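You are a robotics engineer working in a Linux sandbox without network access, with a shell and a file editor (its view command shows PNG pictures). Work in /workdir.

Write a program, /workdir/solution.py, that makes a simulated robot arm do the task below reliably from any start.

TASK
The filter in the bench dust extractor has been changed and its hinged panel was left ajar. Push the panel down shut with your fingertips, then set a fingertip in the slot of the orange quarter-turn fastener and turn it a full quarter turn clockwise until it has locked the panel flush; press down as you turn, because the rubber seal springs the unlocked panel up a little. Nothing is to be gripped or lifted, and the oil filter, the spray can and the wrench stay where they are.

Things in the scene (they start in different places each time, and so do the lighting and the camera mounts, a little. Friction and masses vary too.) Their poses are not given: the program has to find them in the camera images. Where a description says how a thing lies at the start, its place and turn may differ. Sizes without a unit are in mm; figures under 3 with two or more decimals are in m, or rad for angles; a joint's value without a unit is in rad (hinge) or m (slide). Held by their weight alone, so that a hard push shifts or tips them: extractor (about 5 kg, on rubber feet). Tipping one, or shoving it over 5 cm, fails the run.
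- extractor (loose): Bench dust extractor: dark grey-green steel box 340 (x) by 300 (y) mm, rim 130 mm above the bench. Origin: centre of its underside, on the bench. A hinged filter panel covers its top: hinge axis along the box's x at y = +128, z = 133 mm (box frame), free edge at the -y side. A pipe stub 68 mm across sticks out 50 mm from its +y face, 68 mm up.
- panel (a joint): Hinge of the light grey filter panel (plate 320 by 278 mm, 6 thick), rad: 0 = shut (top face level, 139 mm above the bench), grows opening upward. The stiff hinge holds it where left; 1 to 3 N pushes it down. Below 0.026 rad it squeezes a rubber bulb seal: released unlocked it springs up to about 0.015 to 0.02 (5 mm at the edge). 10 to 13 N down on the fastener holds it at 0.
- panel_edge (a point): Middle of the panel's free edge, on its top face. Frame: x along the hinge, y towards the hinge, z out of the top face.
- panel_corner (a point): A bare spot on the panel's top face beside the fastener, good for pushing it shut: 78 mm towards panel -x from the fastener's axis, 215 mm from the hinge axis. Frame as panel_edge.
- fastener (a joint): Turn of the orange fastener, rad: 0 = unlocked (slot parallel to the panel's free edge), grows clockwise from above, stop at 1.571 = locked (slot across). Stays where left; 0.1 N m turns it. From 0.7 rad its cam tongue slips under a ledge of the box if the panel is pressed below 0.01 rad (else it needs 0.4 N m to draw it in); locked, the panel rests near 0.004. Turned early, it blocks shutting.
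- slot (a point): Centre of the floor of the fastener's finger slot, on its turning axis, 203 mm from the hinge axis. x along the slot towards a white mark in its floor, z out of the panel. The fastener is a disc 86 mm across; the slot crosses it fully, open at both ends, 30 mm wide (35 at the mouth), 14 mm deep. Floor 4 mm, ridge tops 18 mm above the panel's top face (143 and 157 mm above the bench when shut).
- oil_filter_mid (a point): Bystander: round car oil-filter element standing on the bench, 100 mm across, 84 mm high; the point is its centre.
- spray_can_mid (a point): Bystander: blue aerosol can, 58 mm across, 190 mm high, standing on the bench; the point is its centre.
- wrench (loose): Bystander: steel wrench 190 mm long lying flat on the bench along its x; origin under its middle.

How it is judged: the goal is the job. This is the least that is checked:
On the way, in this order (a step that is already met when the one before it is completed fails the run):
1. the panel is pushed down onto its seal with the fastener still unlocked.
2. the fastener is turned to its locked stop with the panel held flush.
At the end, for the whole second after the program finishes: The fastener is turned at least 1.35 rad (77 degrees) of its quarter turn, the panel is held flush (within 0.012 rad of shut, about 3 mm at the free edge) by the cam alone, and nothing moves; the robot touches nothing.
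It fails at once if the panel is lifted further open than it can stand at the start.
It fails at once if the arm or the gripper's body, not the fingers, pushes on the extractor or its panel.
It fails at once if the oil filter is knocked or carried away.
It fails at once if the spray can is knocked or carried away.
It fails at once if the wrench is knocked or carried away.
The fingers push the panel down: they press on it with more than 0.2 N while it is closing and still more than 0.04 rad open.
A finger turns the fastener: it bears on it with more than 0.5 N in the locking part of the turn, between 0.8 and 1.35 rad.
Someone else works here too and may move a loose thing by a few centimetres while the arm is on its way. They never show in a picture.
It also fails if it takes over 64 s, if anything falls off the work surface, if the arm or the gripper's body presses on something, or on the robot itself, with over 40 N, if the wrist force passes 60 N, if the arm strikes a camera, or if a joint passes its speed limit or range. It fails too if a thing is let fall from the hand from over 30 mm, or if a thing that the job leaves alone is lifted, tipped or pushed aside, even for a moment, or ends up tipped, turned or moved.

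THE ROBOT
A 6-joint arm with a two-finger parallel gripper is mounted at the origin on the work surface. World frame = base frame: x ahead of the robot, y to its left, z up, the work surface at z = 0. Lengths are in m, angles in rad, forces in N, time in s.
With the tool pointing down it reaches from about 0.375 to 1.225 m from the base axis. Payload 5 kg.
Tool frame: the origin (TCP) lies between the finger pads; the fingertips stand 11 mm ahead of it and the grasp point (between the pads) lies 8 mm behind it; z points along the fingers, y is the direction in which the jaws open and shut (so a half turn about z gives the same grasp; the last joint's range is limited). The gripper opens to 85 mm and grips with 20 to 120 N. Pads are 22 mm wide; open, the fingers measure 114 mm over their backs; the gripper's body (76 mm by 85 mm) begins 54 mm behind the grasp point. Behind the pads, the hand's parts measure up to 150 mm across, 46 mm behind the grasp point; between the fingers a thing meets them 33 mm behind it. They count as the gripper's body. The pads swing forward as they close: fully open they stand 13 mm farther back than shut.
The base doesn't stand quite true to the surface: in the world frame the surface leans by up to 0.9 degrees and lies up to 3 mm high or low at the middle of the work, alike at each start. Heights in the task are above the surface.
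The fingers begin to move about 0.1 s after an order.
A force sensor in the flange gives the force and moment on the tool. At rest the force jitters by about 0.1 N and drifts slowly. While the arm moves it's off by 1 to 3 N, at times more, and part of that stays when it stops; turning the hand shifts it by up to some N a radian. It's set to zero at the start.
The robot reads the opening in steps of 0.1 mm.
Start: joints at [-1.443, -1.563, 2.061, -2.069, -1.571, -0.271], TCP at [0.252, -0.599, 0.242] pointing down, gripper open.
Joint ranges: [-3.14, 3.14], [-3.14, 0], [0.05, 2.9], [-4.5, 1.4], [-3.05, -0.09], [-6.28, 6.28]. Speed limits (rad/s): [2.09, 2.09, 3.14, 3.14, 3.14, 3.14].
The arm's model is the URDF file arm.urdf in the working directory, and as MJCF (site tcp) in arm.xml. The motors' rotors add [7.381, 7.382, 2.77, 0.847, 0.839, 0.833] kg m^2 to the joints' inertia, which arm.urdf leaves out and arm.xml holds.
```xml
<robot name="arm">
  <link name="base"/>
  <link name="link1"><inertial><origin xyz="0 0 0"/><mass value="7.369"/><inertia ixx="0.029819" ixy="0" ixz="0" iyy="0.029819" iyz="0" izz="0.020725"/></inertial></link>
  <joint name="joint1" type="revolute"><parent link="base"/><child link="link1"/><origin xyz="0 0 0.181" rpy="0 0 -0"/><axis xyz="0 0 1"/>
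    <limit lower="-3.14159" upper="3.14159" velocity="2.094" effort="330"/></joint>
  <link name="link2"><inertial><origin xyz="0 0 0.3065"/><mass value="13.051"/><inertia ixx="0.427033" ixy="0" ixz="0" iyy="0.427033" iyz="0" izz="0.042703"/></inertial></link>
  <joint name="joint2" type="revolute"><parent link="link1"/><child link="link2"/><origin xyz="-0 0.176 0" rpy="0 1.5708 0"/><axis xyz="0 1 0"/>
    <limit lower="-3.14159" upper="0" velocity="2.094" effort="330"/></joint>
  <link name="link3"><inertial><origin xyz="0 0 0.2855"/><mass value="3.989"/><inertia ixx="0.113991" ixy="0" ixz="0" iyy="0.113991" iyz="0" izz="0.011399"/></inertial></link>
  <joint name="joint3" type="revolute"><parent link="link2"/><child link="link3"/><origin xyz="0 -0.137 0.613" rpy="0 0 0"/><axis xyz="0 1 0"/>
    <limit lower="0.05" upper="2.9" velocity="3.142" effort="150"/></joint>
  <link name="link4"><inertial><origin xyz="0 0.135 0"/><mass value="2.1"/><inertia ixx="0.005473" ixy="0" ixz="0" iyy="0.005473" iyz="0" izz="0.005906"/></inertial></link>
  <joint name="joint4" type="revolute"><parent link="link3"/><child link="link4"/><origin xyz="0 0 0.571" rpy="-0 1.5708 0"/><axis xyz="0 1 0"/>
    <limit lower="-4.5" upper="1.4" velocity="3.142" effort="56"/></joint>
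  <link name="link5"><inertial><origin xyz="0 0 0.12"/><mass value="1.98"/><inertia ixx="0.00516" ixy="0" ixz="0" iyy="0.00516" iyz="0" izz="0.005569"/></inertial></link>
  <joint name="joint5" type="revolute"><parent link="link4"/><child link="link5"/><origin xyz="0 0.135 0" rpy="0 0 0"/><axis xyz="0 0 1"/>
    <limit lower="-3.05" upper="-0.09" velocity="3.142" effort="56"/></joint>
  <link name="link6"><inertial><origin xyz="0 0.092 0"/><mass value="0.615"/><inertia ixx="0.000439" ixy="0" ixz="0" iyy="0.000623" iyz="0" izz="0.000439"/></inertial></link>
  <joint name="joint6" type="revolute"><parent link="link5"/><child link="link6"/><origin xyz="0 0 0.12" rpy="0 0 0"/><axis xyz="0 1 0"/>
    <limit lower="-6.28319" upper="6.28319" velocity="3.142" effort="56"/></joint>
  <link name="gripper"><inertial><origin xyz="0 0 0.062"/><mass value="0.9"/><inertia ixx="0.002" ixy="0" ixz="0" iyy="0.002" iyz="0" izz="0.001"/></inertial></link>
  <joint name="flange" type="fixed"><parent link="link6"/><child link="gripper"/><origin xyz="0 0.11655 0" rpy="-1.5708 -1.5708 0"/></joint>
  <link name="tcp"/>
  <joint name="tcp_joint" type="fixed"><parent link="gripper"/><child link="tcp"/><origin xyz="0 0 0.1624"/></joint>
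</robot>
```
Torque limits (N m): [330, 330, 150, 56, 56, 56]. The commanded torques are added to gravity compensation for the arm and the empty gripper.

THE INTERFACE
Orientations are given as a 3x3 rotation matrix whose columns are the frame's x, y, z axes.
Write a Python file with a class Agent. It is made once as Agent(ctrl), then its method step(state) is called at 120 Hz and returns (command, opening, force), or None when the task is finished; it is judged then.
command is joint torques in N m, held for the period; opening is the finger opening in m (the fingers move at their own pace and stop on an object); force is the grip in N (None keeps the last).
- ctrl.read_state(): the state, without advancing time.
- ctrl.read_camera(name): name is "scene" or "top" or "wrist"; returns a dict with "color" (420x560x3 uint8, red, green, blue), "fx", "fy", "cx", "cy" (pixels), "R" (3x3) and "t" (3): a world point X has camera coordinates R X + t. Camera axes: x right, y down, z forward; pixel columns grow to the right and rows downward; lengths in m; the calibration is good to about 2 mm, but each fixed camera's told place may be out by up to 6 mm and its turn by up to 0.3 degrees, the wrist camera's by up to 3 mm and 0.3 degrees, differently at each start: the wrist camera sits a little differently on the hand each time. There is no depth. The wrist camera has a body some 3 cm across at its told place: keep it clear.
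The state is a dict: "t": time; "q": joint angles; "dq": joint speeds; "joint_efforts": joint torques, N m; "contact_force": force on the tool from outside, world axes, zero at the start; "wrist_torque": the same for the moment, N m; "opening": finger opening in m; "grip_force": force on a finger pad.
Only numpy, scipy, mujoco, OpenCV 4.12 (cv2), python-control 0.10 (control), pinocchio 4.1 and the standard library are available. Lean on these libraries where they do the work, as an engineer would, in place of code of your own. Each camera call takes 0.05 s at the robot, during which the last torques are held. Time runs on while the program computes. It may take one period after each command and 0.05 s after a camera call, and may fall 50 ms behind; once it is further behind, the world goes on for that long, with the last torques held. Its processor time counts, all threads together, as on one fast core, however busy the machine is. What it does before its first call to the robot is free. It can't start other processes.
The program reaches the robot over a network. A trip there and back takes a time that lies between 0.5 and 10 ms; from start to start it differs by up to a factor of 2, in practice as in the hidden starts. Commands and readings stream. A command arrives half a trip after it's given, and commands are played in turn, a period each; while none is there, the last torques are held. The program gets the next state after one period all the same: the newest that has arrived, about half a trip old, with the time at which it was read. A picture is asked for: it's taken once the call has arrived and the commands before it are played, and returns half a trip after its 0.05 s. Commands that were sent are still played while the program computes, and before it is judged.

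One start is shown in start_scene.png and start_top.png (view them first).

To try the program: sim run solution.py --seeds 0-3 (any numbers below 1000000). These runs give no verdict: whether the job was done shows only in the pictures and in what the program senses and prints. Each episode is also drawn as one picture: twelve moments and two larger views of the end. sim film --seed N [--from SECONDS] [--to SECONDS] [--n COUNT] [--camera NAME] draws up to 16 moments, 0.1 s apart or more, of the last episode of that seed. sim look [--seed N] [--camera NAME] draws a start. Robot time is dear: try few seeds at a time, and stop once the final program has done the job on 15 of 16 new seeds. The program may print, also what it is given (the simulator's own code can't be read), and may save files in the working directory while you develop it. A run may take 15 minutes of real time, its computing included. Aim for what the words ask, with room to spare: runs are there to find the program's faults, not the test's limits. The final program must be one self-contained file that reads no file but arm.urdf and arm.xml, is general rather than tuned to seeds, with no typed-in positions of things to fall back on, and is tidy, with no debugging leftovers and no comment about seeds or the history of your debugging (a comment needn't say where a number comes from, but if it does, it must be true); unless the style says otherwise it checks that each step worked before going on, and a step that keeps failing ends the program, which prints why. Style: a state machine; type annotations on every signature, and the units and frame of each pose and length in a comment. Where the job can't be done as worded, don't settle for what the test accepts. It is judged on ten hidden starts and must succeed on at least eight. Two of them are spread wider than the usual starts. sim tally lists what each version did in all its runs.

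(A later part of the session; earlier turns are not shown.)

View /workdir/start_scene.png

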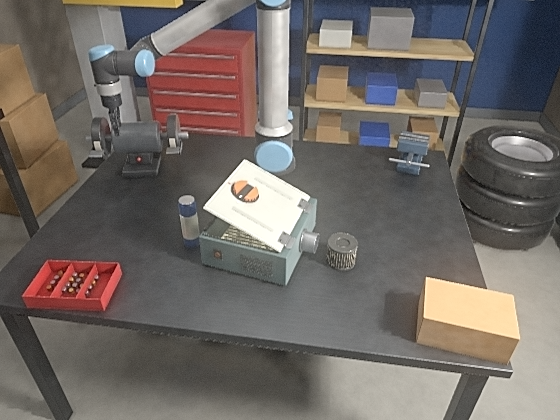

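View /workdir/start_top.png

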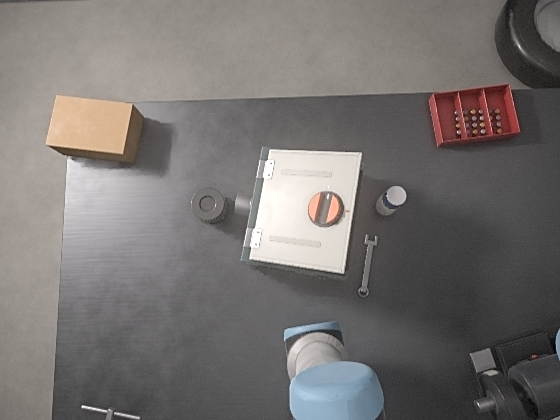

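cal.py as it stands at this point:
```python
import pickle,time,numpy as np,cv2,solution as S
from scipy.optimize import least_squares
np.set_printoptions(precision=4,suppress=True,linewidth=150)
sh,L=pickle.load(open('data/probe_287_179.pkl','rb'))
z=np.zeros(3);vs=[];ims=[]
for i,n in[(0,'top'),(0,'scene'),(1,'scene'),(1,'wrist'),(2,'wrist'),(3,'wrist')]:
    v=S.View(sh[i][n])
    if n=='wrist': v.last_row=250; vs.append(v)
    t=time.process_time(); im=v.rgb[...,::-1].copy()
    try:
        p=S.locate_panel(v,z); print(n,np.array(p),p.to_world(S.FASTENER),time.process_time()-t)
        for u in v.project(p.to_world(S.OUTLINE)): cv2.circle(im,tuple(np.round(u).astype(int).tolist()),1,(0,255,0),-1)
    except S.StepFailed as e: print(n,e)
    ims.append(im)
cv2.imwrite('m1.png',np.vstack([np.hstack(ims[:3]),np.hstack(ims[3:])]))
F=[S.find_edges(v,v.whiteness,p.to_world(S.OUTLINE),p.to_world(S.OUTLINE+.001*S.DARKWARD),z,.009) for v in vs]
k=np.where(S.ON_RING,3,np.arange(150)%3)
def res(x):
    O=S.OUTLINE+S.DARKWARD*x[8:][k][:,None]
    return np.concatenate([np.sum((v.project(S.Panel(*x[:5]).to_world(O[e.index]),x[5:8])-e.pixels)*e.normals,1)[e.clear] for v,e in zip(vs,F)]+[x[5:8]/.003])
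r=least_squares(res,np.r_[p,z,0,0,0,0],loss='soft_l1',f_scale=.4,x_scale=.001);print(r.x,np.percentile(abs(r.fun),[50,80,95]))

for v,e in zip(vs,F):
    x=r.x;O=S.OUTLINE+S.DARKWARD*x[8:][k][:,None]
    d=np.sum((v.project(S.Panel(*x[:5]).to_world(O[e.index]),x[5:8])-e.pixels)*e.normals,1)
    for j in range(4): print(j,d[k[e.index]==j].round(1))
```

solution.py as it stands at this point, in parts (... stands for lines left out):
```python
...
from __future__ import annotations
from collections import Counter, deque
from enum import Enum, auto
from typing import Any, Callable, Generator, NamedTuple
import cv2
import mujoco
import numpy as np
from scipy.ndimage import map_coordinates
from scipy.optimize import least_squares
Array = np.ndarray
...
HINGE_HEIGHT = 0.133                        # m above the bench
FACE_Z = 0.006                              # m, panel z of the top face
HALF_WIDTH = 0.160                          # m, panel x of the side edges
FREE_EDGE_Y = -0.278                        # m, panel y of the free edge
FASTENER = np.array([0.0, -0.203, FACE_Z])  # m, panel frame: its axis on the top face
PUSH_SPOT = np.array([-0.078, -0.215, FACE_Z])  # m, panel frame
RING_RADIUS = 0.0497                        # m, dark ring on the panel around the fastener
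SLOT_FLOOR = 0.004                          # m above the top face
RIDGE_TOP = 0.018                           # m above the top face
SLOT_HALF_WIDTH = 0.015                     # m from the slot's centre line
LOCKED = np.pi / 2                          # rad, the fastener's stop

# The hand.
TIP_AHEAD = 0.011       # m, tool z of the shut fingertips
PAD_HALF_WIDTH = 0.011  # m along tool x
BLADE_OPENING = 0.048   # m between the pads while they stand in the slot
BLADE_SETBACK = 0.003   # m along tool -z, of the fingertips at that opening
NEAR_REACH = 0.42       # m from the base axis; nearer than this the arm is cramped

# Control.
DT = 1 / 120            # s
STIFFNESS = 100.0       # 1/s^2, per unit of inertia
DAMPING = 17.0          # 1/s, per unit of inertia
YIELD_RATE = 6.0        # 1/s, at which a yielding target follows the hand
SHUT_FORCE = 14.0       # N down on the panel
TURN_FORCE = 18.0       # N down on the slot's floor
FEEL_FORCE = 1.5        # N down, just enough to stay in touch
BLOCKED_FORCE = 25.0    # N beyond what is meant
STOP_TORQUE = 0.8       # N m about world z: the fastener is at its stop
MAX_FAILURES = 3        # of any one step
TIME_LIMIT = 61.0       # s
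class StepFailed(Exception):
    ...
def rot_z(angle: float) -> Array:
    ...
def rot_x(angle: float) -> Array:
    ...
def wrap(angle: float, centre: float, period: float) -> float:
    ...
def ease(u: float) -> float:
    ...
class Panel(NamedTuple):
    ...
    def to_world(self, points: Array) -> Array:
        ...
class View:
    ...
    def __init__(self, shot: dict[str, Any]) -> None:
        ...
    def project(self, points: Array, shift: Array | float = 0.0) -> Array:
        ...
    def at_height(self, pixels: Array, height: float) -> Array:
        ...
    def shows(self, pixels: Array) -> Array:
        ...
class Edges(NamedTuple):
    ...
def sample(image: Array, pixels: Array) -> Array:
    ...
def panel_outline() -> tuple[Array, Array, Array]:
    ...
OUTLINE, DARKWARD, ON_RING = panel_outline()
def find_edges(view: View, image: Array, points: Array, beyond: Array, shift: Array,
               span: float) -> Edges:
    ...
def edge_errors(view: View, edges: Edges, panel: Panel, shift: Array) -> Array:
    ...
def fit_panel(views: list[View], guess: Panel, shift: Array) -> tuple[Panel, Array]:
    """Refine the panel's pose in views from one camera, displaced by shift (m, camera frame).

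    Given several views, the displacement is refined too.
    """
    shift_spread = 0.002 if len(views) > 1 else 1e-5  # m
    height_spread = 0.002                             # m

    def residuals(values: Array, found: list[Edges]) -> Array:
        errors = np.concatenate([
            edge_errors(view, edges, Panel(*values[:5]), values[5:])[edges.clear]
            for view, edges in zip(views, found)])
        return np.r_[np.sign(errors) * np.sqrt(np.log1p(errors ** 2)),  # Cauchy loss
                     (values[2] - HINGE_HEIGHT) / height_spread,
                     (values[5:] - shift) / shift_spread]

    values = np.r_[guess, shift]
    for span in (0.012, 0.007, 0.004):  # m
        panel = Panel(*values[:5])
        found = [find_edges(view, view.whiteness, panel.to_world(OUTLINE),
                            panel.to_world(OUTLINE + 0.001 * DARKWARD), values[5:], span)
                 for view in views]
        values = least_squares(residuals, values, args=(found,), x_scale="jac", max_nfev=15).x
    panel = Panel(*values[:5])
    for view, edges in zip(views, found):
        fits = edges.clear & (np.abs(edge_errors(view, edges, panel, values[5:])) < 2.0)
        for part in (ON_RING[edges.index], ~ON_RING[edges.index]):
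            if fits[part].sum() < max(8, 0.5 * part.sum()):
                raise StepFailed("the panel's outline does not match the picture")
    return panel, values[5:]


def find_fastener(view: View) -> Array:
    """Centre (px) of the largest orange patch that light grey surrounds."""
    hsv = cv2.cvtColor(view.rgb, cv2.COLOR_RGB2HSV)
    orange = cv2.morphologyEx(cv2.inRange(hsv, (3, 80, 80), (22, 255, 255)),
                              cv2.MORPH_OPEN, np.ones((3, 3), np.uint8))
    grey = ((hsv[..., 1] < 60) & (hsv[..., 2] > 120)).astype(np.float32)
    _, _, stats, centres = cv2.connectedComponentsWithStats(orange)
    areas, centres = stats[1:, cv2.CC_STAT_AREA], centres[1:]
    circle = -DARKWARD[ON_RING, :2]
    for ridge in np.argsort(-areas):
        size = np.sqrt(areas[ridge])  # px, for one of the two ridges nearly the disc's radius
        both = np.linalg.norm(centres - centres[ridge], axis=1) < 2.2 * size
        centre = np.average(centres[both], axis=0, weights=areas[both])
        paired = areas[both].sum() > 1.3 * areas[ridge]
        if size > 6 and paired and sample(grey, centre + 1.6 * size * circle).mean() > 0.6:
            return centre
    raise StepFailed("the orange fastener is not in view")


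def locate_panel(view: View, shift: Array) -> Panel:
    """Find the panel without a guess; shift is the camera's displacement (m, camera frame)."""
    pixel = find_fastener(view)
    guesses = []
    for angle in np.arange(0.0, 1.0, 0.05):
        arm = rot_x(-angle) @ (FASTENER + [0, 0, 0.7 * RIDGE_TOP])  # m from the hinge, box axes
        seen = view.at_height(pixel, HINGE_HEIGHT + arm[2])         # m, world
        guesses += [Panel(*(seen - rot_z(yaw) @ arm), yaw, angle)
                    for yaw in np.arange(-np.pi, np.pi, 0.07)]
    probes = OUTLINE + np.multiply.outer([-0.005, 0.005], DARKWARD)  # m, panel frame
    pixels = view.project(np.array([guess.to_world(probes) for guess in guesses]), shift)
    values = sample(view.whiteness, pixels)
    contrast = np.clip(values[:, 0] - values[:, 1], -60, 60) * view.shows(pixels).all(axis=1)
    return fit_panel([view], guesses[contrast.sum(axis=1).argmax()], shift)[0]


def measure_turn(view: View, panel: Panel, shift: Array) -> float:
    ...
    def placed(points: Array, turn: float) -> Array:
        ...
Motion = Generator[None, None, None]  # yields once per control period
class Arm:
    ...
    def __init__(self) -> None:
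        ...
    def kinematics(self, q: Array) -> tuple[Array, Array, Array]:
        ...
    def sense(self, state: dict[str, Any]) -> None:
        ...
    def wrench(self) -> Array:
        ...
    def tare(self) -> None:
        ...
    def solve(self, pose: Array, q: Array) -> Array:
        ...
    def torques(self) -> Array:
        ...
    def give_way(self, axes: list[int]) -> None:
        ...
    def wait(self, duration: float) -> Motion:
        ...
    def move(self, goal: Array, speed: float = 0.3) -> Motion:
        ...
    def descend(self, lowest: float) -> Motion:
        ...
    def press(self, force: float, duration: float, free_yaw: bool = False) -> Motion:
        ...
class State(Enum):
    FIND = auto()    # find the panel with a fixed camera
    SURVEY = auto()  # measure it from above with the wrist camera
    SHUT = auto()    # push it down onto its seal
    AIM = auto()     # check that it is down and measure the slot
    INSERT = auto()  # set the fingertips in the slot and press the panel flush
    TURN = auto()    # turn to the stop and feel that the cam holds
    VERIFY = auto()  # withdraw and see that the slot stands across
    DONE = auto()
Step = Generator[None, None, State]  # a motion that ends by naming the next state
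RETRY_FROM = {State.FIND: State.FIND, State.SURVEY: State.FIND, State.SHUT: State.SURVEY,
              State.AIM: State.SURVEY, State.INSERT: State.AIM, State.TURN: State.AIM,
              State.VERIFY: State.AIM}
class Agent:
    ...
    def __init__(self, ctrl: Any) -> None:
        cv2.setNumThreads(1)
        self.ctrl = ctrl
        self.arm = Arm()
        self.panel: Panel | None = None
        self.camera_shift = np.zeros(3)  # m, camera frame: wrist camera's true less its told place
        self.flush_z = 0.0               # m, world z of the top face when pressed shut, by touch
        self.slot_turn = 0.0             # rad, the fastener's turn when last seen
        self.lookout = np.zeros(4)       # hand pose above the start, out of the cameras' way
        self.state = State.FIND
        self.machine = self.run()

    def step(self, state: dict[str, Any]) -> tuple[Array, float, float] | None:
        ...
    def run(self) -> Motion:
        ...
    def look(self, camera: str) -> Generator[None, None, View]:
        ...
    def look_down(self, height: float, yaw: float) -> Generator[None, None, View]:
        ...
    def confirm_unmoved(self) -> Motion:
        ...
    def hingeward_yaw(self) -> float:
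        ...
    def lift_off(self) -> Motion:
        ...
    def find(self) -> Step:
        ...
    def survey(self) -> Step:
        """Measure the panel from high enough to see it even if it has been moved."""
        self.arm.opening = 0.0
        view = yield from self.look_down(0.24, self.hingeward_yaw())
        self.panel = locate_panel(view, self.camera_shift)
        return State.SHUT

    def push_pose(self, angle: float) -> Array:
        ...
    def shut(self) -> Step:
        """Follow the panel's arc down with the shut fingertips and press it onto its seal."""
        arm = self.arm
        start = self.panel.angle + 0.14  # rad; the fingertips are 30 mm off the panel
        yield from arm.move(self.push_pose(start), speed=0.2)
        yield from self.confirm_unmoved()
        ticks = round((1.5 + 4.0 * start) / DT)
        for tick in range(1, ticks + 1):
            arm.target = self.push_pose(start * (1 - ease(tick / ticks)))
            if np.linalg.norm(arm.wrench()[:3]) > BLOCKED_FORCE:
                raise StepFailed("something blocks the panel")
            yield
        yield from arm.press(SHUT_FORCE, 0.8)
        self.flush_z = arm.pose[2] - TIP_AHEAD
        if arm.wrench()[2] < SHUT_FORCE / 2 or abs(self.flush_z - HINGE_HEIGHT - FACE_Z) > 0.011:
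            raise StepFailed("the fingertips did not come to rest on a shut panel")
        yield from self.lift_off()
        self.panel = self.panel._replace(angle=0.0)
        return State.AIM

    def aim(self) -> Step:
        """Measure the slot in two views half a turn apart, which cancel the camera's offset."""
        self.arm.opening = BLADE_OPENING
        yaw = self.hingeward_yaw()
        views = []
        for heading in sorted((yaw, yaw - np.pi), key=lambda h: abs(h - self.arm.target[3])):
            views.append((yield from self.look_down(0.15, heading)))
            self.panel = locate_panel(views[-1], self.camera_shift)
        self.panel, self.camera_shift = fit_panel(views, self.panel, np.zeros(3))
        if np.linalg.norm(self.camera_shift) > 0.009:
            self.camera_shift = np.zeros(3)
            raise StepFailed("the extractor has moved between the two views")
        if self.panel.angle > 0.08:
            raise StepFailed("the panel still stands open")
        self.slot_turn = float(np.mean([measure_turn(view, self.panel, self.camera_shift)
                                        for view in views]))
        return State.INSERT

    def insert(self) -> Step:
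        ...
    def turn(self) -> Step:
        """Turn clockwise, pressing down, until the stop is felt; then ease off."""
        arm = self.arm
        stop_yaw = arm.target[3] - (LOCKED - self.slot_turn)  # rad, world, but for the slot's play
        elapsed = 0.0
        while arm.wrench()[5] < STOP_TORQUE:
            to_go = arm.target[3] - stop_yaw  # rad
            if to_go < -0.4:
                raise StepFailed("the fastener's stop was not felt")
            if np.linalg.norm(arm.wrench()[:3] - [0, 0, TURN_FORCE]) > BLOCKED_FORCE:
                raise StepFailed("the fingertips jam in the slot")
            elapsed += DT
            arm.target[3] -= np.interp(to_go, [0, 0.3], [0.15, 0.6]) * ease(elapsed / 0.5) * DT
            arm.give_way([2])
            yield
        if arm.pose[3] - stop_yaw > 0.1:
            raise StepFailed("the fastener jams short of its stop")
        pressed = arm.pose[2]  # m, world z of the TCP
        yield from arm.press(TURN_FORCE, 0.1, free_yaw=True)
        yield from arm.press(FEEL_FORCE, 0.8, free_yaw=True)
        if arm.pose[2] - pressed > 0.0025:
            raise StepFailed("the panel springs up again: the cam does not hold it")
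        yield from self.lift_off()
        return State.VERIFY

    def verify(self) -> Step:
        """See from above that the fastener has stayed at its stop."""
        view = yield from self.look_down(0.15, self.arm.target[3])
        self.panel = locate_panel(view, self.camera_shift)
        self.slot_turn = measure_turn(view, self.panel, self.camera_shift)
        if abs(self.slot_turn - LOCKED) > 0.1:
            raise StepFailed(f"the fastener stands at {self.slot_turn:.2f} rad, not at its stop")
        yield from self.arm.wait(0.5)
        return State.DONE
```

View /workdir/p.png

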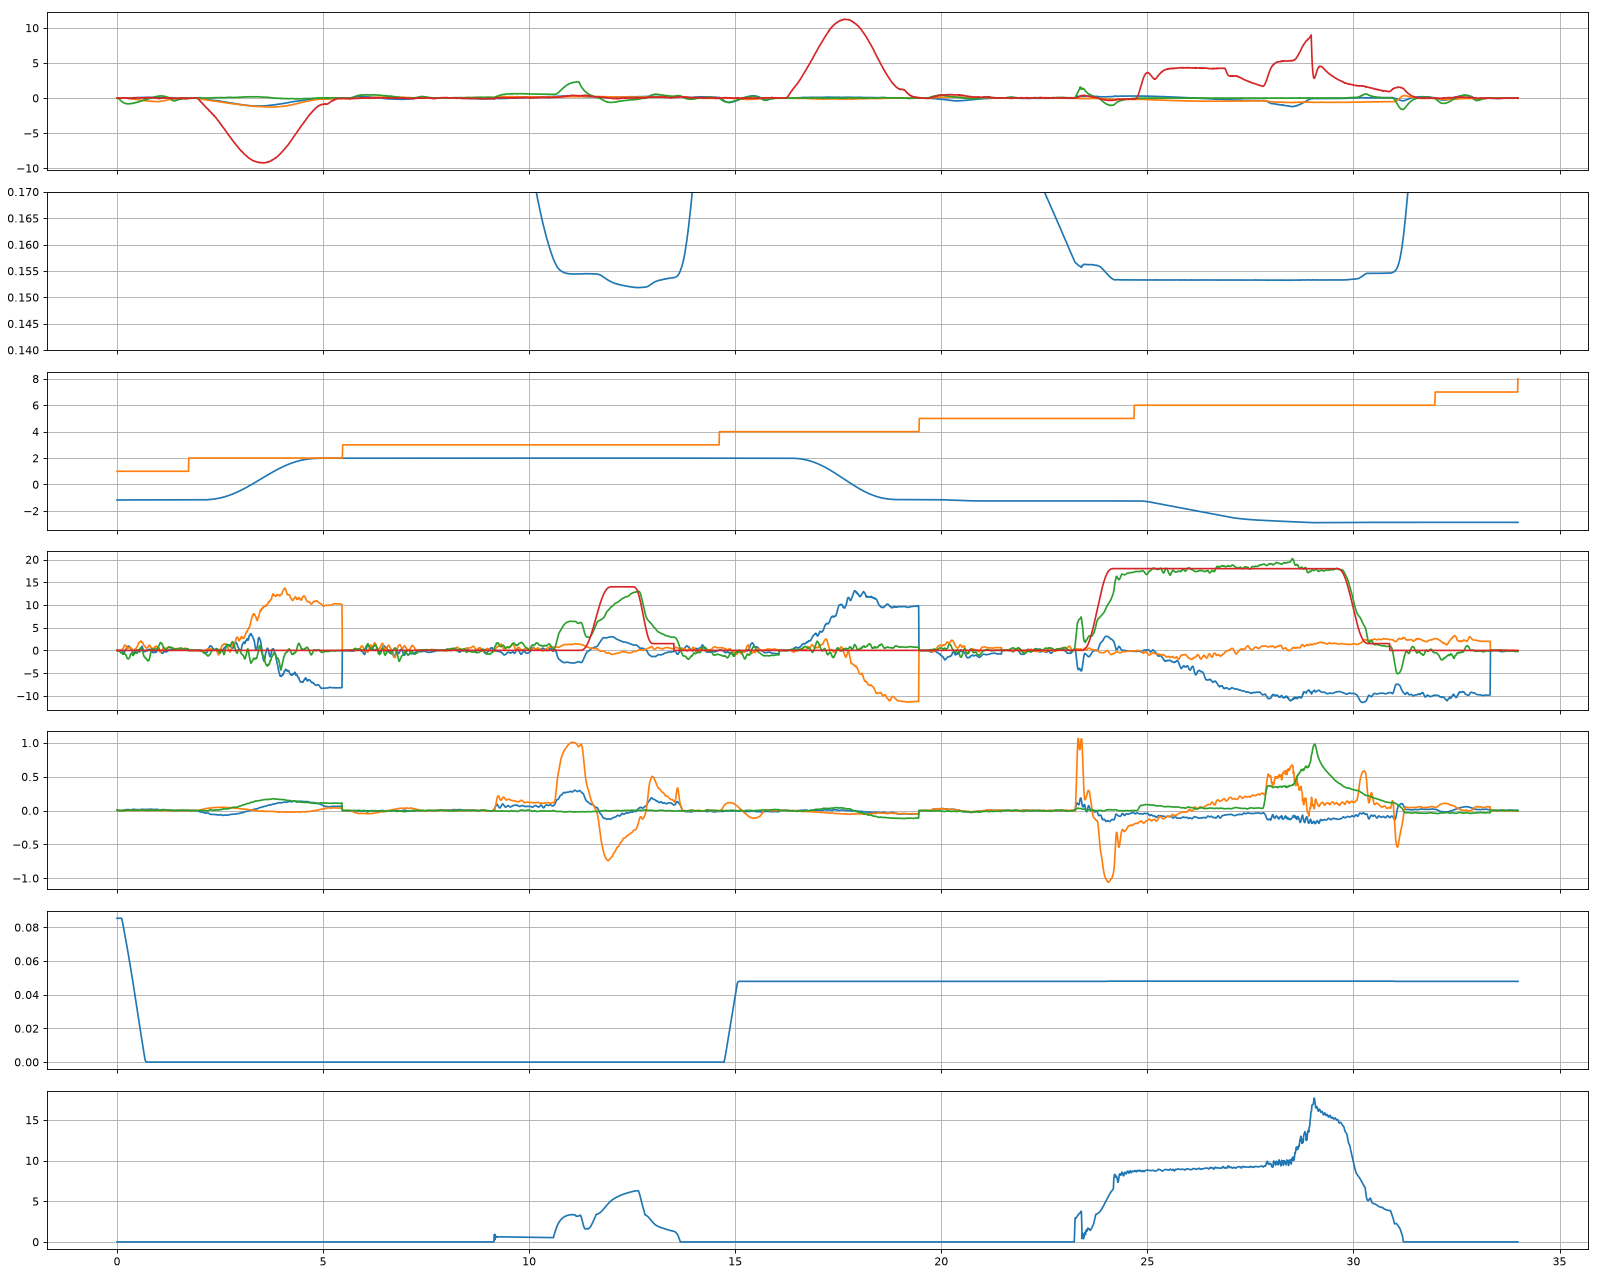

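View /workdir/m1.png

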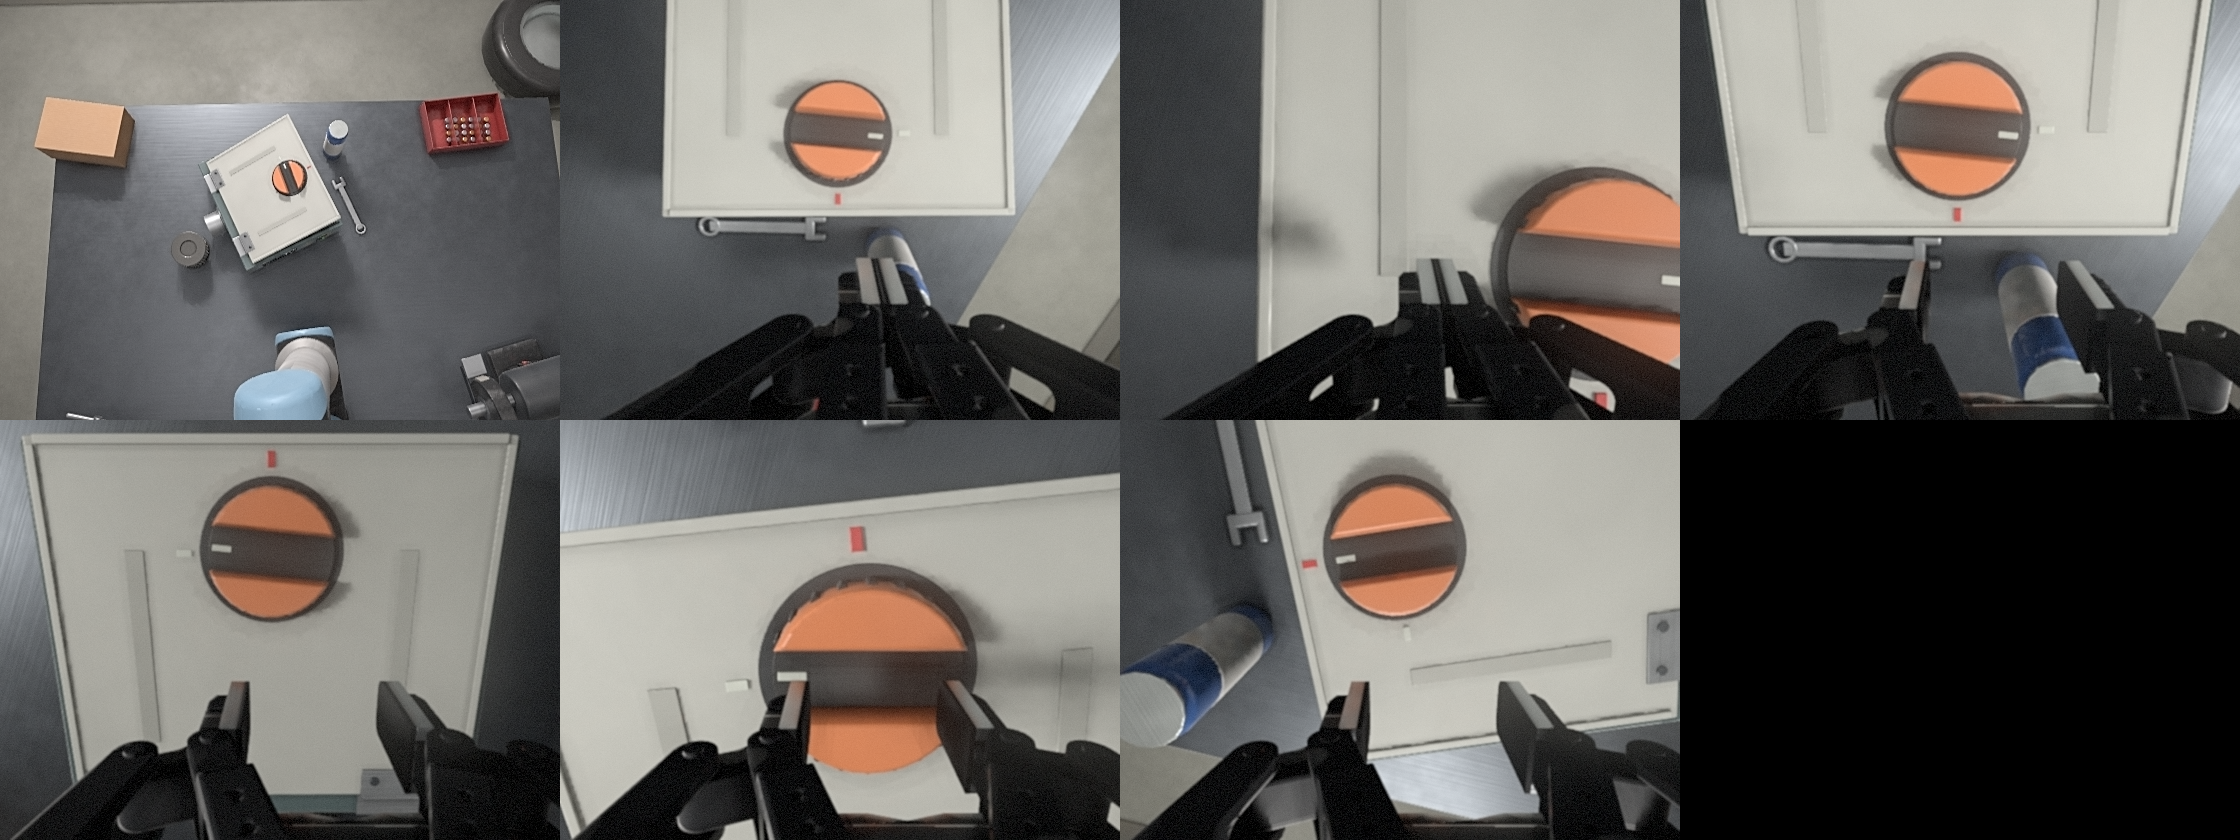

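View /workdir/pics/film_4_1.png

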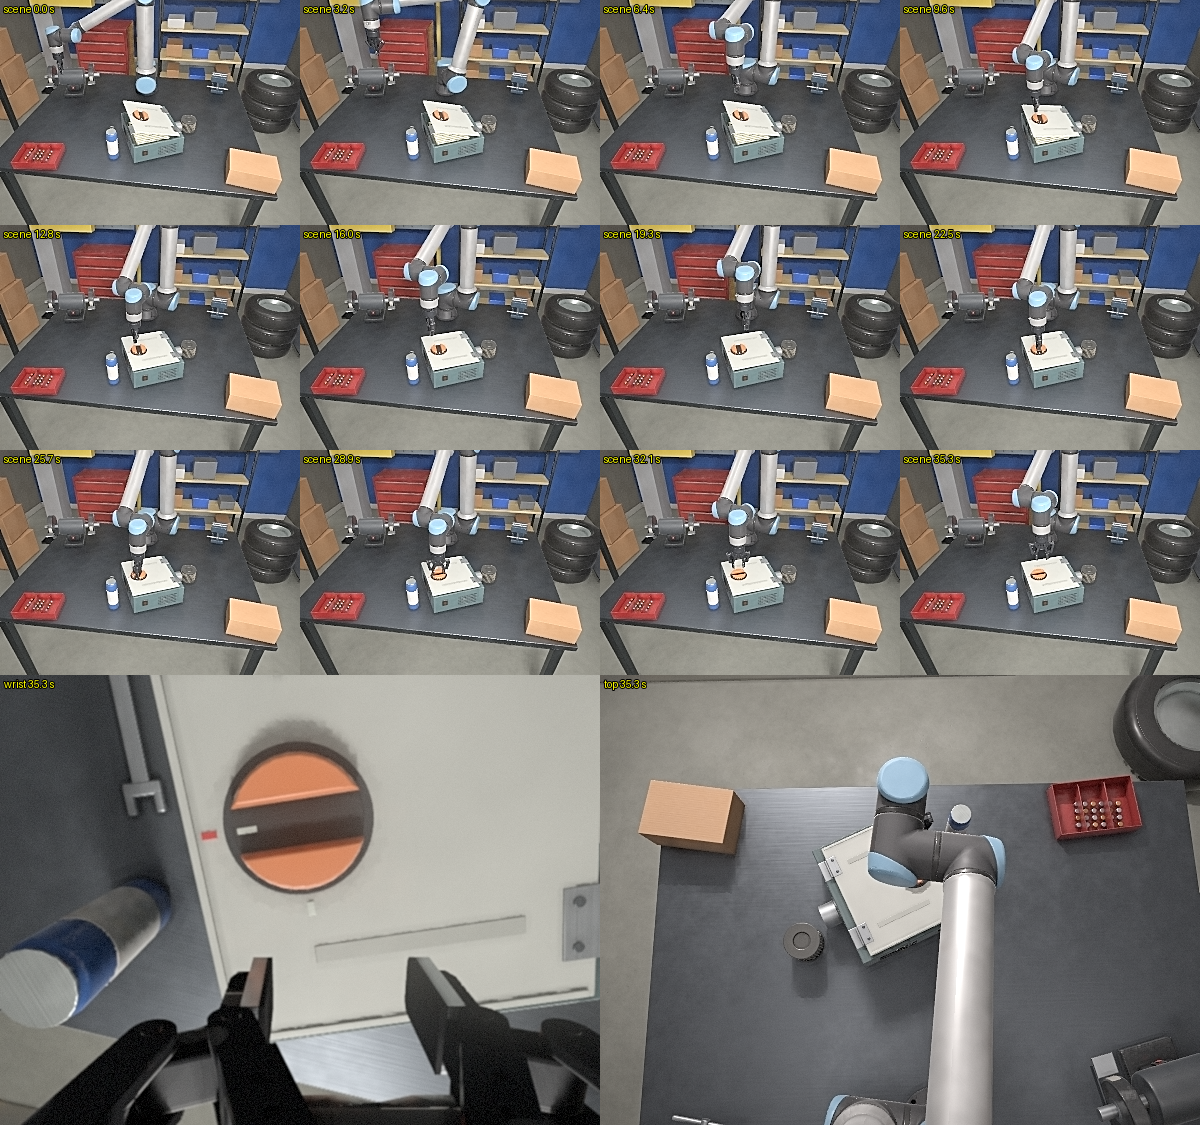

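```bash
cd /workdir; python - <<'E'
s=open('solution.py').read()
s=s.replace("""        if arm.pose[2] - pressed > 0.0025:""","""        yield from arm.move(arm.target + [0, 0, 0, 0.025])  # off the walls, within the slot's play
        yield from arm.press(FEEL_FORCE, 0.1)
        if arm.pose[2] - pressed > 0.0025:""")
s=s.replace("""        self.panel = locate_panel(view, self.camera_shift)
        return State.SHUT""","""        self.panel = locate_panel(view, self.camera_shift)
        already_shut = self.flush_z is not None and self.panel.angle < ON_SEAL
        return State.AIM if already_shut else State.SHUT""")
s=s.replace("self.panel.angle > 0.08","self.panel.angle > ON_SEAL").replace("np.linalg.norm(self.camera_shift) > 0.009","np.linalg.norm(self.camera_shift[:2]) > 0.008")
s=s.replace("LOCKED = np","ON_SEAL = 0.08                              # rad; a panel seen less open than this is down\nLOCKED = np")
s=s.replace("        self.flush_z = 0.0               # m, world z of the top face when pressed shut, by touch","        self.flush_z: float | None = None  # m, world z of the top face pressed shut, by touch")
s=s.replace("""        self.flush_z = arm.pose[2] - TIP_AHEAD
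        if arm.wrench()[2] < SHUT_FORCE / 2 or abs(self.flush_z - HINGE_HEIGHT - FACE_Z) > 0.011:
            raise StepFailed("the fingertips did not come to rest on a shut panel")
""","""        tip_z = arm.pose[2] - TIP_AHEAD  # m, world
        if arm.wrench()[2] < SHUT_FORCE / 2 or abs(tip_z - HINGE_HEIGHT - FACE_Z) > 0.011:
            raise StepFailed("the fingertips did not come to rest on a shut panel")
        self.flush_z = tip_z
""")
s=s.replace("SHUT_FORCE = 14.0","SHUT_FORCE = 15.0")
open('solution.py','w').write(s)
E
sed -i 's/(s.flush_z,/(s.flush_z or 0,/' tail.txt
cat solution.py tail.txt > dbg.py; sim run dbg.py --seeds 2-5
for s in $(seq 100 123); do sim look --seed $s --camera top; done > looks.txt
cat > tt.py <<'E'
import pickle,numpy as np,cv2,solution as S
sh,L=pickle.load(open('data/probe_287_179.pkl','rb'));ims=[]
for l in open('looks.txt'):
    im=cv2.imread(l.split()[1]); v=S.View({**sh[0]['top'],'color':im[...,::-1]})
    try:
        p=S.locate_panel(v,np.zeros(3)); print(np.round(p,3),p.to_world(S.PUSH_SPOT).round(3))
        for u in v.project(p.to_world(S.OUTLINE)): cv2.circle(im,tuple(np.round(u).astype(int).tolist()),1,(0,255,0),-1)
    except S.StepFailed as e: print(e)
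    ims.append(im[80:340,150:430])
cv2.imwrite('m1.png',np.vstack([np.hstack(ims[i:i+6]) for i in range(0,24,6)]))
E
python tt.py
```

View /workdir/m1.png

```text
seed 2: ran (36.62 s, 0.44 s of it while the program computed)
  peaks (forces smoothed over 0.04 s; joint_speed as a share of its limit): {'wrist_N': 21.41, 'joint_speed': 0.69}
  printed:
    data/r83254.pkl
    1.7 SURVEY [ 0.5524  0.1584  0.1372 -0.1714  0.5381] [ 0.5232 -0.0103  0.2464] [0. 0. 0.] 0.0000 0.000
    4.9 SHUT [ 0.5489  0.158   0.1354 -0.171   0.5308] [ 0.5196 -0.0115  0.2434] [0. 0. 0.] 0.0000 0.000
    14.9 AIM [ 0.5489  0.158   0.1354 -0.171   0.    ] [ 0.5144 -0.042   0.1414] [0. 0. 0.] 0.1404 0.000
    19.8 INSERT [ 0.5476  0.159   0.1331 -0.1687  0.0161] [ 0.5135 -0.041   0.1424] [-1.2 -1.6 -0.3] 0.1404 0.170
    25.0 TURN [ 0.5476  0.159   0.1331 -0.1687  0.0161] [ 0.5135 -0.041   0.1424] [-1.2 -1.6 -0.3] 0.1404 0.170
    33.3 VERIFY [ 0.5476  0.159   0.1331 -0.1687  0.0161] [ 0.5135 -0.041   0.1424] [-1.2 -1.6 -0.3] 0.1404 0.170
    Panel shut and locked: the fastener stands at 1.57 rad.
    35.3 DONE [ 0.5475  0.1591  0.132  -0.1693  0.0185] [ 0.5133 -0.0409  0.1418] [-1.2 -1.6 -0.3] 0.1404 1.571
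seed 3: ran (36.26 s, 0.48 s of it while the program computed)
  peaks (forces smoothed over 0.04 s; joint_speed as a share of its limit): {'wrist_N': 20.65, 'joint_speed': 0.68}
  printed:
    data/r27974.pkl
    1.7 SURVEY [0.4646 0.2142 0.1353 0.3528 0.3779] [0.5291 0.0393 0.2157] [0. 0. 0.] 0.0000 0.000
    5.2 SHUT [0.4628 0.2189 0.1361 0.3542 0.3674] [0.5277 0.0432 0.2146] [0. 0. 0.] 0.0000 0.000
    14.5 AIM [0.4628 0.2189 0.1361 0.3542 0.    ] [0.5332 0.0285 0.1421] [0. 0. 0.] 0.1408 0.000
    19.3 INSERT [0.4638 0.2185 0.1335 0.3531 0.0224] [0.534  0.0282 0.1441] [0.1 0.3 0.6] 0.1408 0.158
    24.6 TURN [0.4638 0.2185 0.1335 0.3531 0.0224] [0.534  0.0282 0.1441] [0.1 0.3 0.6] 0.1408 0.158
    33.0 VERIFY [0.4638 0.2185 0.1335 0.3531 0.0224] [0.534  0.0282 0.1441] [0.1 0.3 0.6] 0.1408 0.158
    Panel shut and locked: the fastener stands at 1.57 rad.
    35.0 DONE [0.4635 0.2187 0.1323 0.3525 0.0244] [0.5335 0.0284 0.1432] [0.1 0.3 0.6] 0.1408 1.574
seed 4: ran (36.37 s, 0.43 s of it while the program computed)
  peaks (forces smoothed over 0.04 s; joint_speed as a share of its limit): {'wrist_N': 21.91, 'joint_speed': 0.69}
  printed:
    data/r63483.pkl
    1.7 SURVEY [ 0.5868  0.2045  0.1335 -0.3601  0.4971] [0.5249 0.0402 0.2355] [0. 0. 0.] 0.0000 0.000
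    5.1 SHUT [ 0.5862  0.1983  0.1332 -0.3582  0.5322] [0.5259 0.0373 0.2414] [0. 0. 0.] 0.0000 0.000
    15.0 AIM [ 0.5862  0.1983  0.1332 -0.3582  0.    ] [0.515  0.0082 0.1392] [0. 0. 0.] 0.1403 0.000
    19.8 INSERT [ 0.5859  0.1964  0.1323 -0.3589  0.0159] [0.5147 0.0065 0.1415] [ 0.1  1.  -0.5] 0.1403 0.232
    25.1 TURN [ 0.5859  0.1964  0.1323 -0.3589  0.0159] [0.5147 0.0065 0.1415] [ 0.1  1.  -0.5] 0.1403 0.232
    33.1 VERIFY [ 0.5859  0.1964  0.1323 -0.3589  0.0159] [0.5147 0.0065 0.1415] [ 0.1  1.  -0.5] 0.1403 0.232
    Panel shut and locked: the fastener stands at 1.57 rad.
    35.1 DONE [ 0.586   0.1967  0.132  -0.3593  0.0148] [0.5147 0.0068 0.141 ] [ 0.1  1.  -0.5] 0.1403 1.572
seed 5: ran (36.63 s, 0.51 s of it while the program computed)
  peaks (forces smoothed over 0.04 s; joint_speed as a share of its limit): {'wrist_N': 20.81, 'joint_speed': 0.68}
  printed:
    data/r88161.pkl
    2.3 SURVEY [ 0.6245  0.2057  0.1362 -0.0524  0.4216] [0.615  0.0231 0.2248] [0. 0. 0.] 0.0000 0.000
    5.8 SHUT [ 0.6248  0.2177  0.1353 -0.0498  0.3865] [0.6155 0.0321 0.2174] [0. 0. 0.] 0.0000 0.000
    15.2 AIM [ 0.6248  0.2177  0.1353 -0.0498  0.    ] [0.6146 0.0149 0.1413] [0. 0. 0.] 0.1406 0.000
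    20.0 INSERT [ 0.624   0.2143  0.133  -0.0517  0.0154] [0.6135 0.0116 0.1421] [-1.2  2.4  0.6] 0.1406 0.120
    25.2 TURN [ 0.624   0.2143  0.133  -0.0517  0.0154] [0.6135 0.0116 0.1421] [-1.2  2.4  0.6] 0.1406 0.120
    33.3 VERIFY [ 0.624   0.2143  0.133  -0.0517  0.0154] [0.6135 0.0116 0.1421] [-1.2  2.4  0.6] 0.1406 0.120
    Panel shut and locked: the fastener stands at 1.57 rad.
    35.3 DONE [ 0.6236  0.2144  0.1318 -0.0519  0.0184] [0.6131 0.0118 0.1415] [-1.2  2.4  0.6] 0.1406 1.571
seed 2 drawn, picture: /workdir/pics/film_8_2.png
seed 3 drawn, picture: /workdir/pics/film_8_3.png
seed 4 drawn, picture: /workdir/pics/film_8_4.png
seed 5 drawn, picture: /workdir/pics/film_8_5.png
4 run
[ 0.572  0.333  0.138 -0.149  0.551] [0.468 0.166 0.256]
[ 0.642  0.098  0.138 -0.339  0.507] [ 0.507 -0.05   0.248]
[ 0.687  0.143  0.133 -0.31   0.5  ] [ 0.556 -0.01   0.242]
[0.521 0.062 0.137 0.205 0.462] [ 0.483 -0.14   0.238]
the panel's outline does not match the picture
[0.628 0.314 0.138 0.217 0.484] [0.592 0.114 0.243]
the orange fastener is not in view
[0.487 0.296 0.134 0.473 0.347] [0.509 0.082 0.213]
[ 0.631  0.299  0.138 -0.08   0.48 ] [0.538 0.118 0.242]
the panel's outline does not match the picture
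[0.67  0.146 0.138 0.015 0.459] [ 0.595 -0.045  0.239]
[0.57  0.116 0.135 0.473 0.392] [ 0.59  -0.094  0.223]
[ 0.712  0.116  0.138 -1.141  0.371] [0.499 0.104 0.222]
[0.581 0.013 0.134 0.376 0.497] [ 0.577 -0.188  0.242]
the panel's outline does not match the picture
the panel's outline does not match the picture
[0.583 0.31  0.138 0.332 0.581] [0.566 0.118 0.261]
[ 0.7    0.011  0.138 -0.162  0.506] [ 0.593 -0.16   0.247]
[ 0.683  0.224  0.138 -0.252  0.477] [0.56  0.062 0.242]
[ 0.668  0.104  0.138 -0.505  0.452] [ 0.507 -0.025  0.237]
[ 0.509  0.023  0.135 -0.054  0.411] [ 0.421 -0.167  0.226]
[0.584 0.109 0.136 0.266 0.487] [ 0.558 -0.092  0.242]
[ 0.692  0.12   0.135 -0.439  0.343] [ 0.536 -0.028  0.213]
[ 0.585  0.     0.134 -0.56   0.484] [ 0.419 -0.117  0.239]
```

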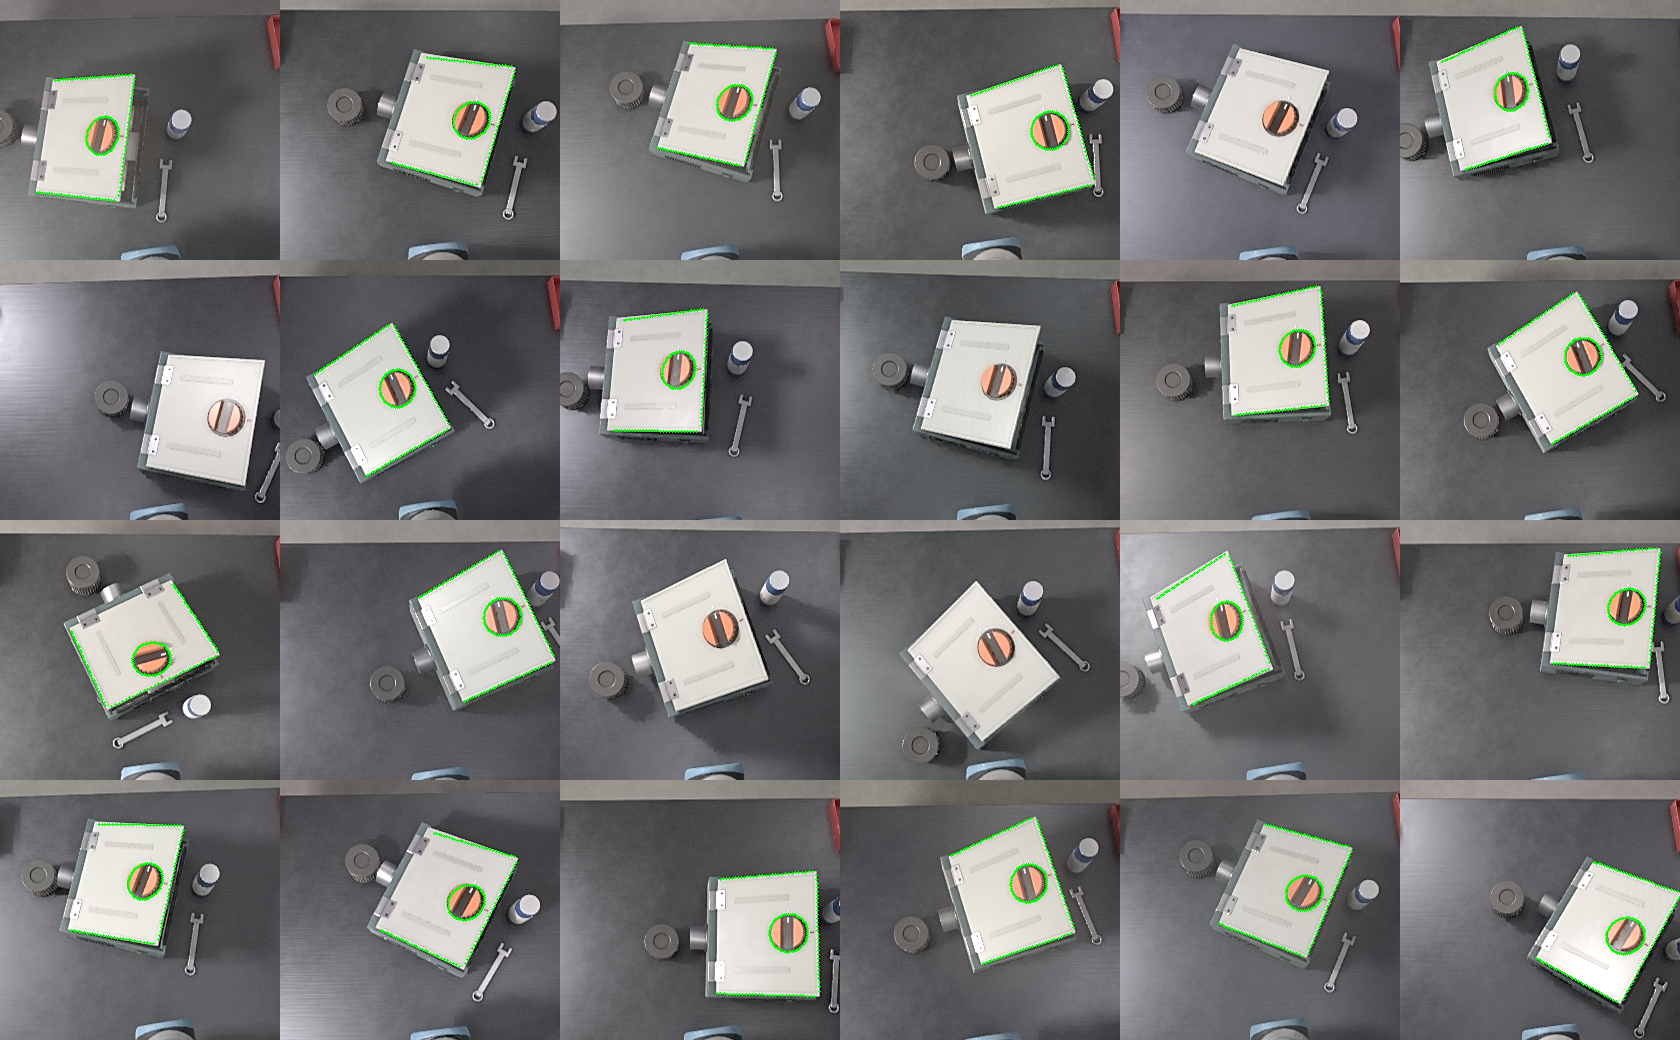

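```bash
cd /workdir; python - <<'E'
s=open('solution.py').read()
a=s.index("def find_fastener"); b=s.index("def locate_panel")
s=s[:a]+'''def find_fastener(view: View) -> Array:
    """Centre (px) of the largest pair of orange patches that light grey surrounds."""
    hsv = cv2.cvtColor(cv2.blur(view.rgb, (3, 3)), cv2.COLOR_RGB2HSV)
    grey = ((hsv[..., 1] < 60) & (hsv[..., 2] > 120)).astype(np.float32)
    circle = DARKWARD[ON_RING, :2]
    for saturation in (80, 55, 35):  # glare washes the colour out
        orange = cv2.morphologyEx(cv2.inRange(hsv, (2, saturation, 110), (20, 255, 255)),
                                  cv2.MORPH_OPEN, np.ones((3, 3), np.uint8))
        _, _, stats, centres = cv2.connectedComponentsWithStats(orange)
        areas, centres = stats[1:, cv2.CC_STAT_AREA], centres[1:]
        for ridge in np.argsort(-areas):
            size = np.sqrt(areas[ridge])  # px; for one ridge, nearly the disc's radius
            both = np.linalg.norm(centres - centres[ridge], axis=1) < 2.2 * size
            centre = np.average(centres[both], axis=0, weights=areas[both])
            paired = areas[both].sum() > 1.5 * areas[ridge]
            if size > 6 and paired and sample(grey, centre + 1.6 * size * circle).mean() > 0.6:
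                return centre
    raise StepFailed("the orange fastener is not in view")


'''+s[b:]
s=s.replace("""    probes = OUTLINE + np.multiply.outer([-0.005, 0.005], DARKWARD)  # m, panel frame
""","""    outside = DARKWARD[~ON_RING] * np.resize([0.006, 0.012, 0.018, 0.024], ((~ON_RING).sum(), 1))
    probes = OUTLINE[~ON_RING] + [-outside, outside]  # m, panel frame: either side of its edges
""")
s=s.replace("def residuals(values: Array, found: list[Edges]) -> Array:\n","def residuals(values: Array, found: list[Edges], knee: float) -> Array:\n        \"\"\"Edge errors under a Cauchy loss with its knee (px), and the priors.\"\"\"\n")
s=s.replace("np.sign(errors) * np.sqrt(np.log1p(errors ** 2)),  # Cauchy loss","np.sign(errors) * knee * np.sqrt(np.log1p((errors / knee) ** 2)),")
s=s.replace("for span in (0.012, 0.007, 0.004):  # m","for span, knee in ((0.016, 6.0), (0.010, 3.0), (0.006, 1.5), (0.004, 1.0)):  # m, px")
s=s.replace('args=(found,), x_scale="jac", max_nfev=15','args=(found, knee), method="lm", ftol=1e-4')
open('solution.py','w').write(s)
E
python tt.py
cat > rep.py <<'E'
import glob,pickle,time,numpy as np,cv2,solution as S
def mk(n,pose,r):
    v=S.View(r)
    if n=='wrist': v.last_row=v.project(pose[:3]+S.rot_z(pose[3])@[.011,0,-.011])[1]-12
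    return v
if __name__=='__main__':
  for f in sorted(glob.glob('data/r*.pkl')):
    V,L=pickle.load(open(f,'rb')); print(f)
    for n,st,pose,r in V:
        v=mk(n,pose,r)
        if st in('SHUT','INSERT'):
            o=[]
            for d in [(0,0),(.01,0),(-.01,0),(0,.01),(0,-.01),(.02,0),(-.02,0),(0,.02),(0,-.02),(.02,.02),(-.02,-.02),(.02,-.02),(-.02,.02)]:
                q=p._replace(x=p.x+d[0],y=p.y+d[1])
                e=S.find_edges(v,v.whiteness,q.to_world(S.OUTLINE),q.to_world(S.OUTLINE+.001*S.DARKWARD),np.zeros(3),.006); c=e.clear[S.ON_RING[e.index]]
                o.append('%d/%d'%(c.sum(),len(c)))
            print('  ',st,*o); continue
        t=time.process_time()
        try: p=S.locate_panel(v,np.zeros(3)); print('  ',n,st,np.round(p,4),round(time.process_time()-t,2))
        except S.StepFailed as e: print('  ',n,st,e)
E
python rep.py
```

```text
[ 0.571  0.321  0.135 -0.156  0.619] [0.467 0.164 0.264]
[ 0.642  0.098  0.138 -0.339  0.509] [ 0.507 -0.05   0.248]
[ 0.687  0.143  0.134 -0.311  0.499] [ 0.556 -0.01   0.242]
[0.521 0.062 0.137 0.205 0.463] [ 0.483 -0.14   0.238]
[ 0.665  0.175  0.138 -0.423  0.458] [0.516 0.034 0.238]
[0.628 0.313 0.138 0.217 0.485] [0.592 0.114 0.243]
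[ 0.526  0.023  0.135 -0.228  0.473] [ 0.407 -0.144  0.238]
[0.487 0.296 0.134 0.473 0.35 ] [0.509 0.082 0.213]
[ 0.63   0.292  0.135 -0.087  0.53 ] [0.537 0.117 0.249]
[ 0.623  0.167  0.135 -0.298  0.64 ] [0.499 0.028 0.268]
[0.67  0.146 0.138 0.014 0.459] [ 0.595 -0.045  0.239]
[0.569 0.116 0.135 0.473 0.391] [ 0.59  -0.095  0.223]
[ 0.712  0.116  0.138 -1.14   0.37 ] [0.499 0.104 0.221]
[0.581 0.013 0.134 0.376 0.498] [ 0.577 -0.188  0.242]
[0.567 0.17  0.138 0.282 0.592] [ 0.541 -0.02   0.263]
[0.463 0.158 0.138 0.663 0.572] [ 0.51 -0.03  0.26]
[0.583 0.31  0.138 0.331 0.586] [0.566 0.118 0.262]
[ 0.7    0.011  0.138 -0.162  0.505] [ 0.593 -0.16   0.247]
[ 0.683  0.225  0.138 -0.253  0.476] [0.56  0.062 0.242]
[ 0.668  0.104  0.138 -0.507  0.455] [ 0.507 -0.025  0.238]
[ 0.509  0.023  0.135 -0.054  0.411] [ 0.421 -0.167  0.226]
[0.584 0.11  0.136 0.267 0.485] [ 0.558 -0.092  0.242]
[ 0.692  0.12   0.135 -0.439  0.344] [ 0.536 -0.028  0.213]
[ 0.585  0.     0.134 -0.561  0.484] [ 0.419 -0.117  0.239]
data/r27974.pkl
   top FIND [0.4646 0.2143 0.1353 0.3531 0.3769] 0.07
   wrist SURVEY [0.4627 0.2189 0.1362 0.3545 0.3668] 0.06
   SHUT 20/20 15/17 13/23 9/21 11/19 9/14 7/25 6/21 5/13 5/16 7/17 4/8 0/27
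   wrist AIM [0.4634 0.2189 0.1332 0.3543 0.0269] 0.06
   wrist AIM [0.4642 0.2182 0.1347 0.3524 0.0197] 0.07
   INSERT 28/28 17/28 20/28 13/24 23/32 5/30 8/26 6/18 22/36 5/20 9/34 18/36 6/16
   wrist VERIFY [0.463  0.2185 0.1324 0.3529 0.0263] 0.06
data/r49273.pkl
   top FIND [0.5787 0.2397 0.1349 0.4203 0.3374] 0.06
   wrist SURVEY [0.5831 0.23   0.1351 0.4243 0.3341] 0.06
   SHUT 20/20 10/17 13/23 10/20 6/19 4/14 7/27 6/21 2/15 4/16 5/19 2/9 0/26
   wrist AIM [0.5832 0.2304 0.1327 0.4241 0.0298] 0.06
   wrist AIM [0.5865 0.2336 0.1345 0.4233 0.0214] 0.07
   INSERT 27/27 14/29 18/26 13/23 18/31 6/31 11/25 6/19 15/35 5/21 5/33 14/37 4/15
   wrist VERIFY [0.5857 0.2303 0.1322 0.4242 0.0296] 0.06
data/r63483.pkl
   top FIND [ 0.5868  0.2043  0.1337 -0.3604  0.4993] 0.06
   wrist SURVEY [ 0.5862  0.1981  0.1329 -0.3585  0.534 ] 0.07
   SHUT 20/20 18/18 12/19 7/22 6/15 8/17 8/17 0/25 3/9 5/21 0/0 6/12 5/25
   wrist AIM [ 0.5854  0.1978  0.1315 -0.3546  0.0159] 0.07
   wrist AIM [ 0.5858  0.1955  0.1327 -0.3594  0.0094] 0.07
   INSERT 29/29 19/26 19/31 14/25 15/32 8/24 8/33 12/21 17/35 5/15 18/39 9/31 6/26
   wrist VERIFY [ 0.5852  0.197   0.1319 -0.3594  0.0119] 0.06
data/r83254.pkl
   top FIND [ 0.5524  0.1583  0.1374 -0.1717  0.5392] 0.06
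   wrist SURVEY [ 0.5489  0.1579  0.1351 -0.1708  0.5321] 0.07
   SHUT 20/20 18/18 13/19 6/22 6/15 9/16 7/19 1/24 2/7 4/21 1/1 3/11 5/27
   wrist AIM [ 0.5495  0.1572  0.1322 -0.1739  0.0225] 0.07
   wrist AIM [ 0.5465  0.1608  0.1338 -0.1677  0.0127] 0.07
   INSERT 28/28 20/26 18/29 12/24 19/32 8/24 6/30 8/19 18/34 4/15 19/37 13/32 4/22
   wrist VERIFY [ 0.5494  0.1598  0.132  -0.1695  0.0192] 0.07
data/r88161.pkl
   top FIND [ 0.6229  0.2147  0.1345 -0.0521  0.3807] 0.06
   scene FIND [ 0.6246  0.2056  0.1362 -0.0518  0.4222] 0.06
   wrist SURVEY [ 0.6248  0.2176  0.1353 -0.0499  0.3869] 0.06
   SHUT 20/20 18/18 13/23 5/22 11/17 9/16 7/21 3/23 3/12 6/19 7/11 2/11 5/31
   wrist AIM [ 0.6252  0.2168  0.1321 -0.051   0.0208] 0.07
   wrist AIM [ 0.6229  0.2118  0.1339 -0.0525  0.0094] 0.07
   INSERT 29/29 16/29 20/30 17/25 21/33 6/28 15/31 6/21 22/37 9/19 10/37 14/35 5/22
   wrist VERIFY [ 0.6214  0.2159  0.1318 -0.0522  0.0184] 0.07
```

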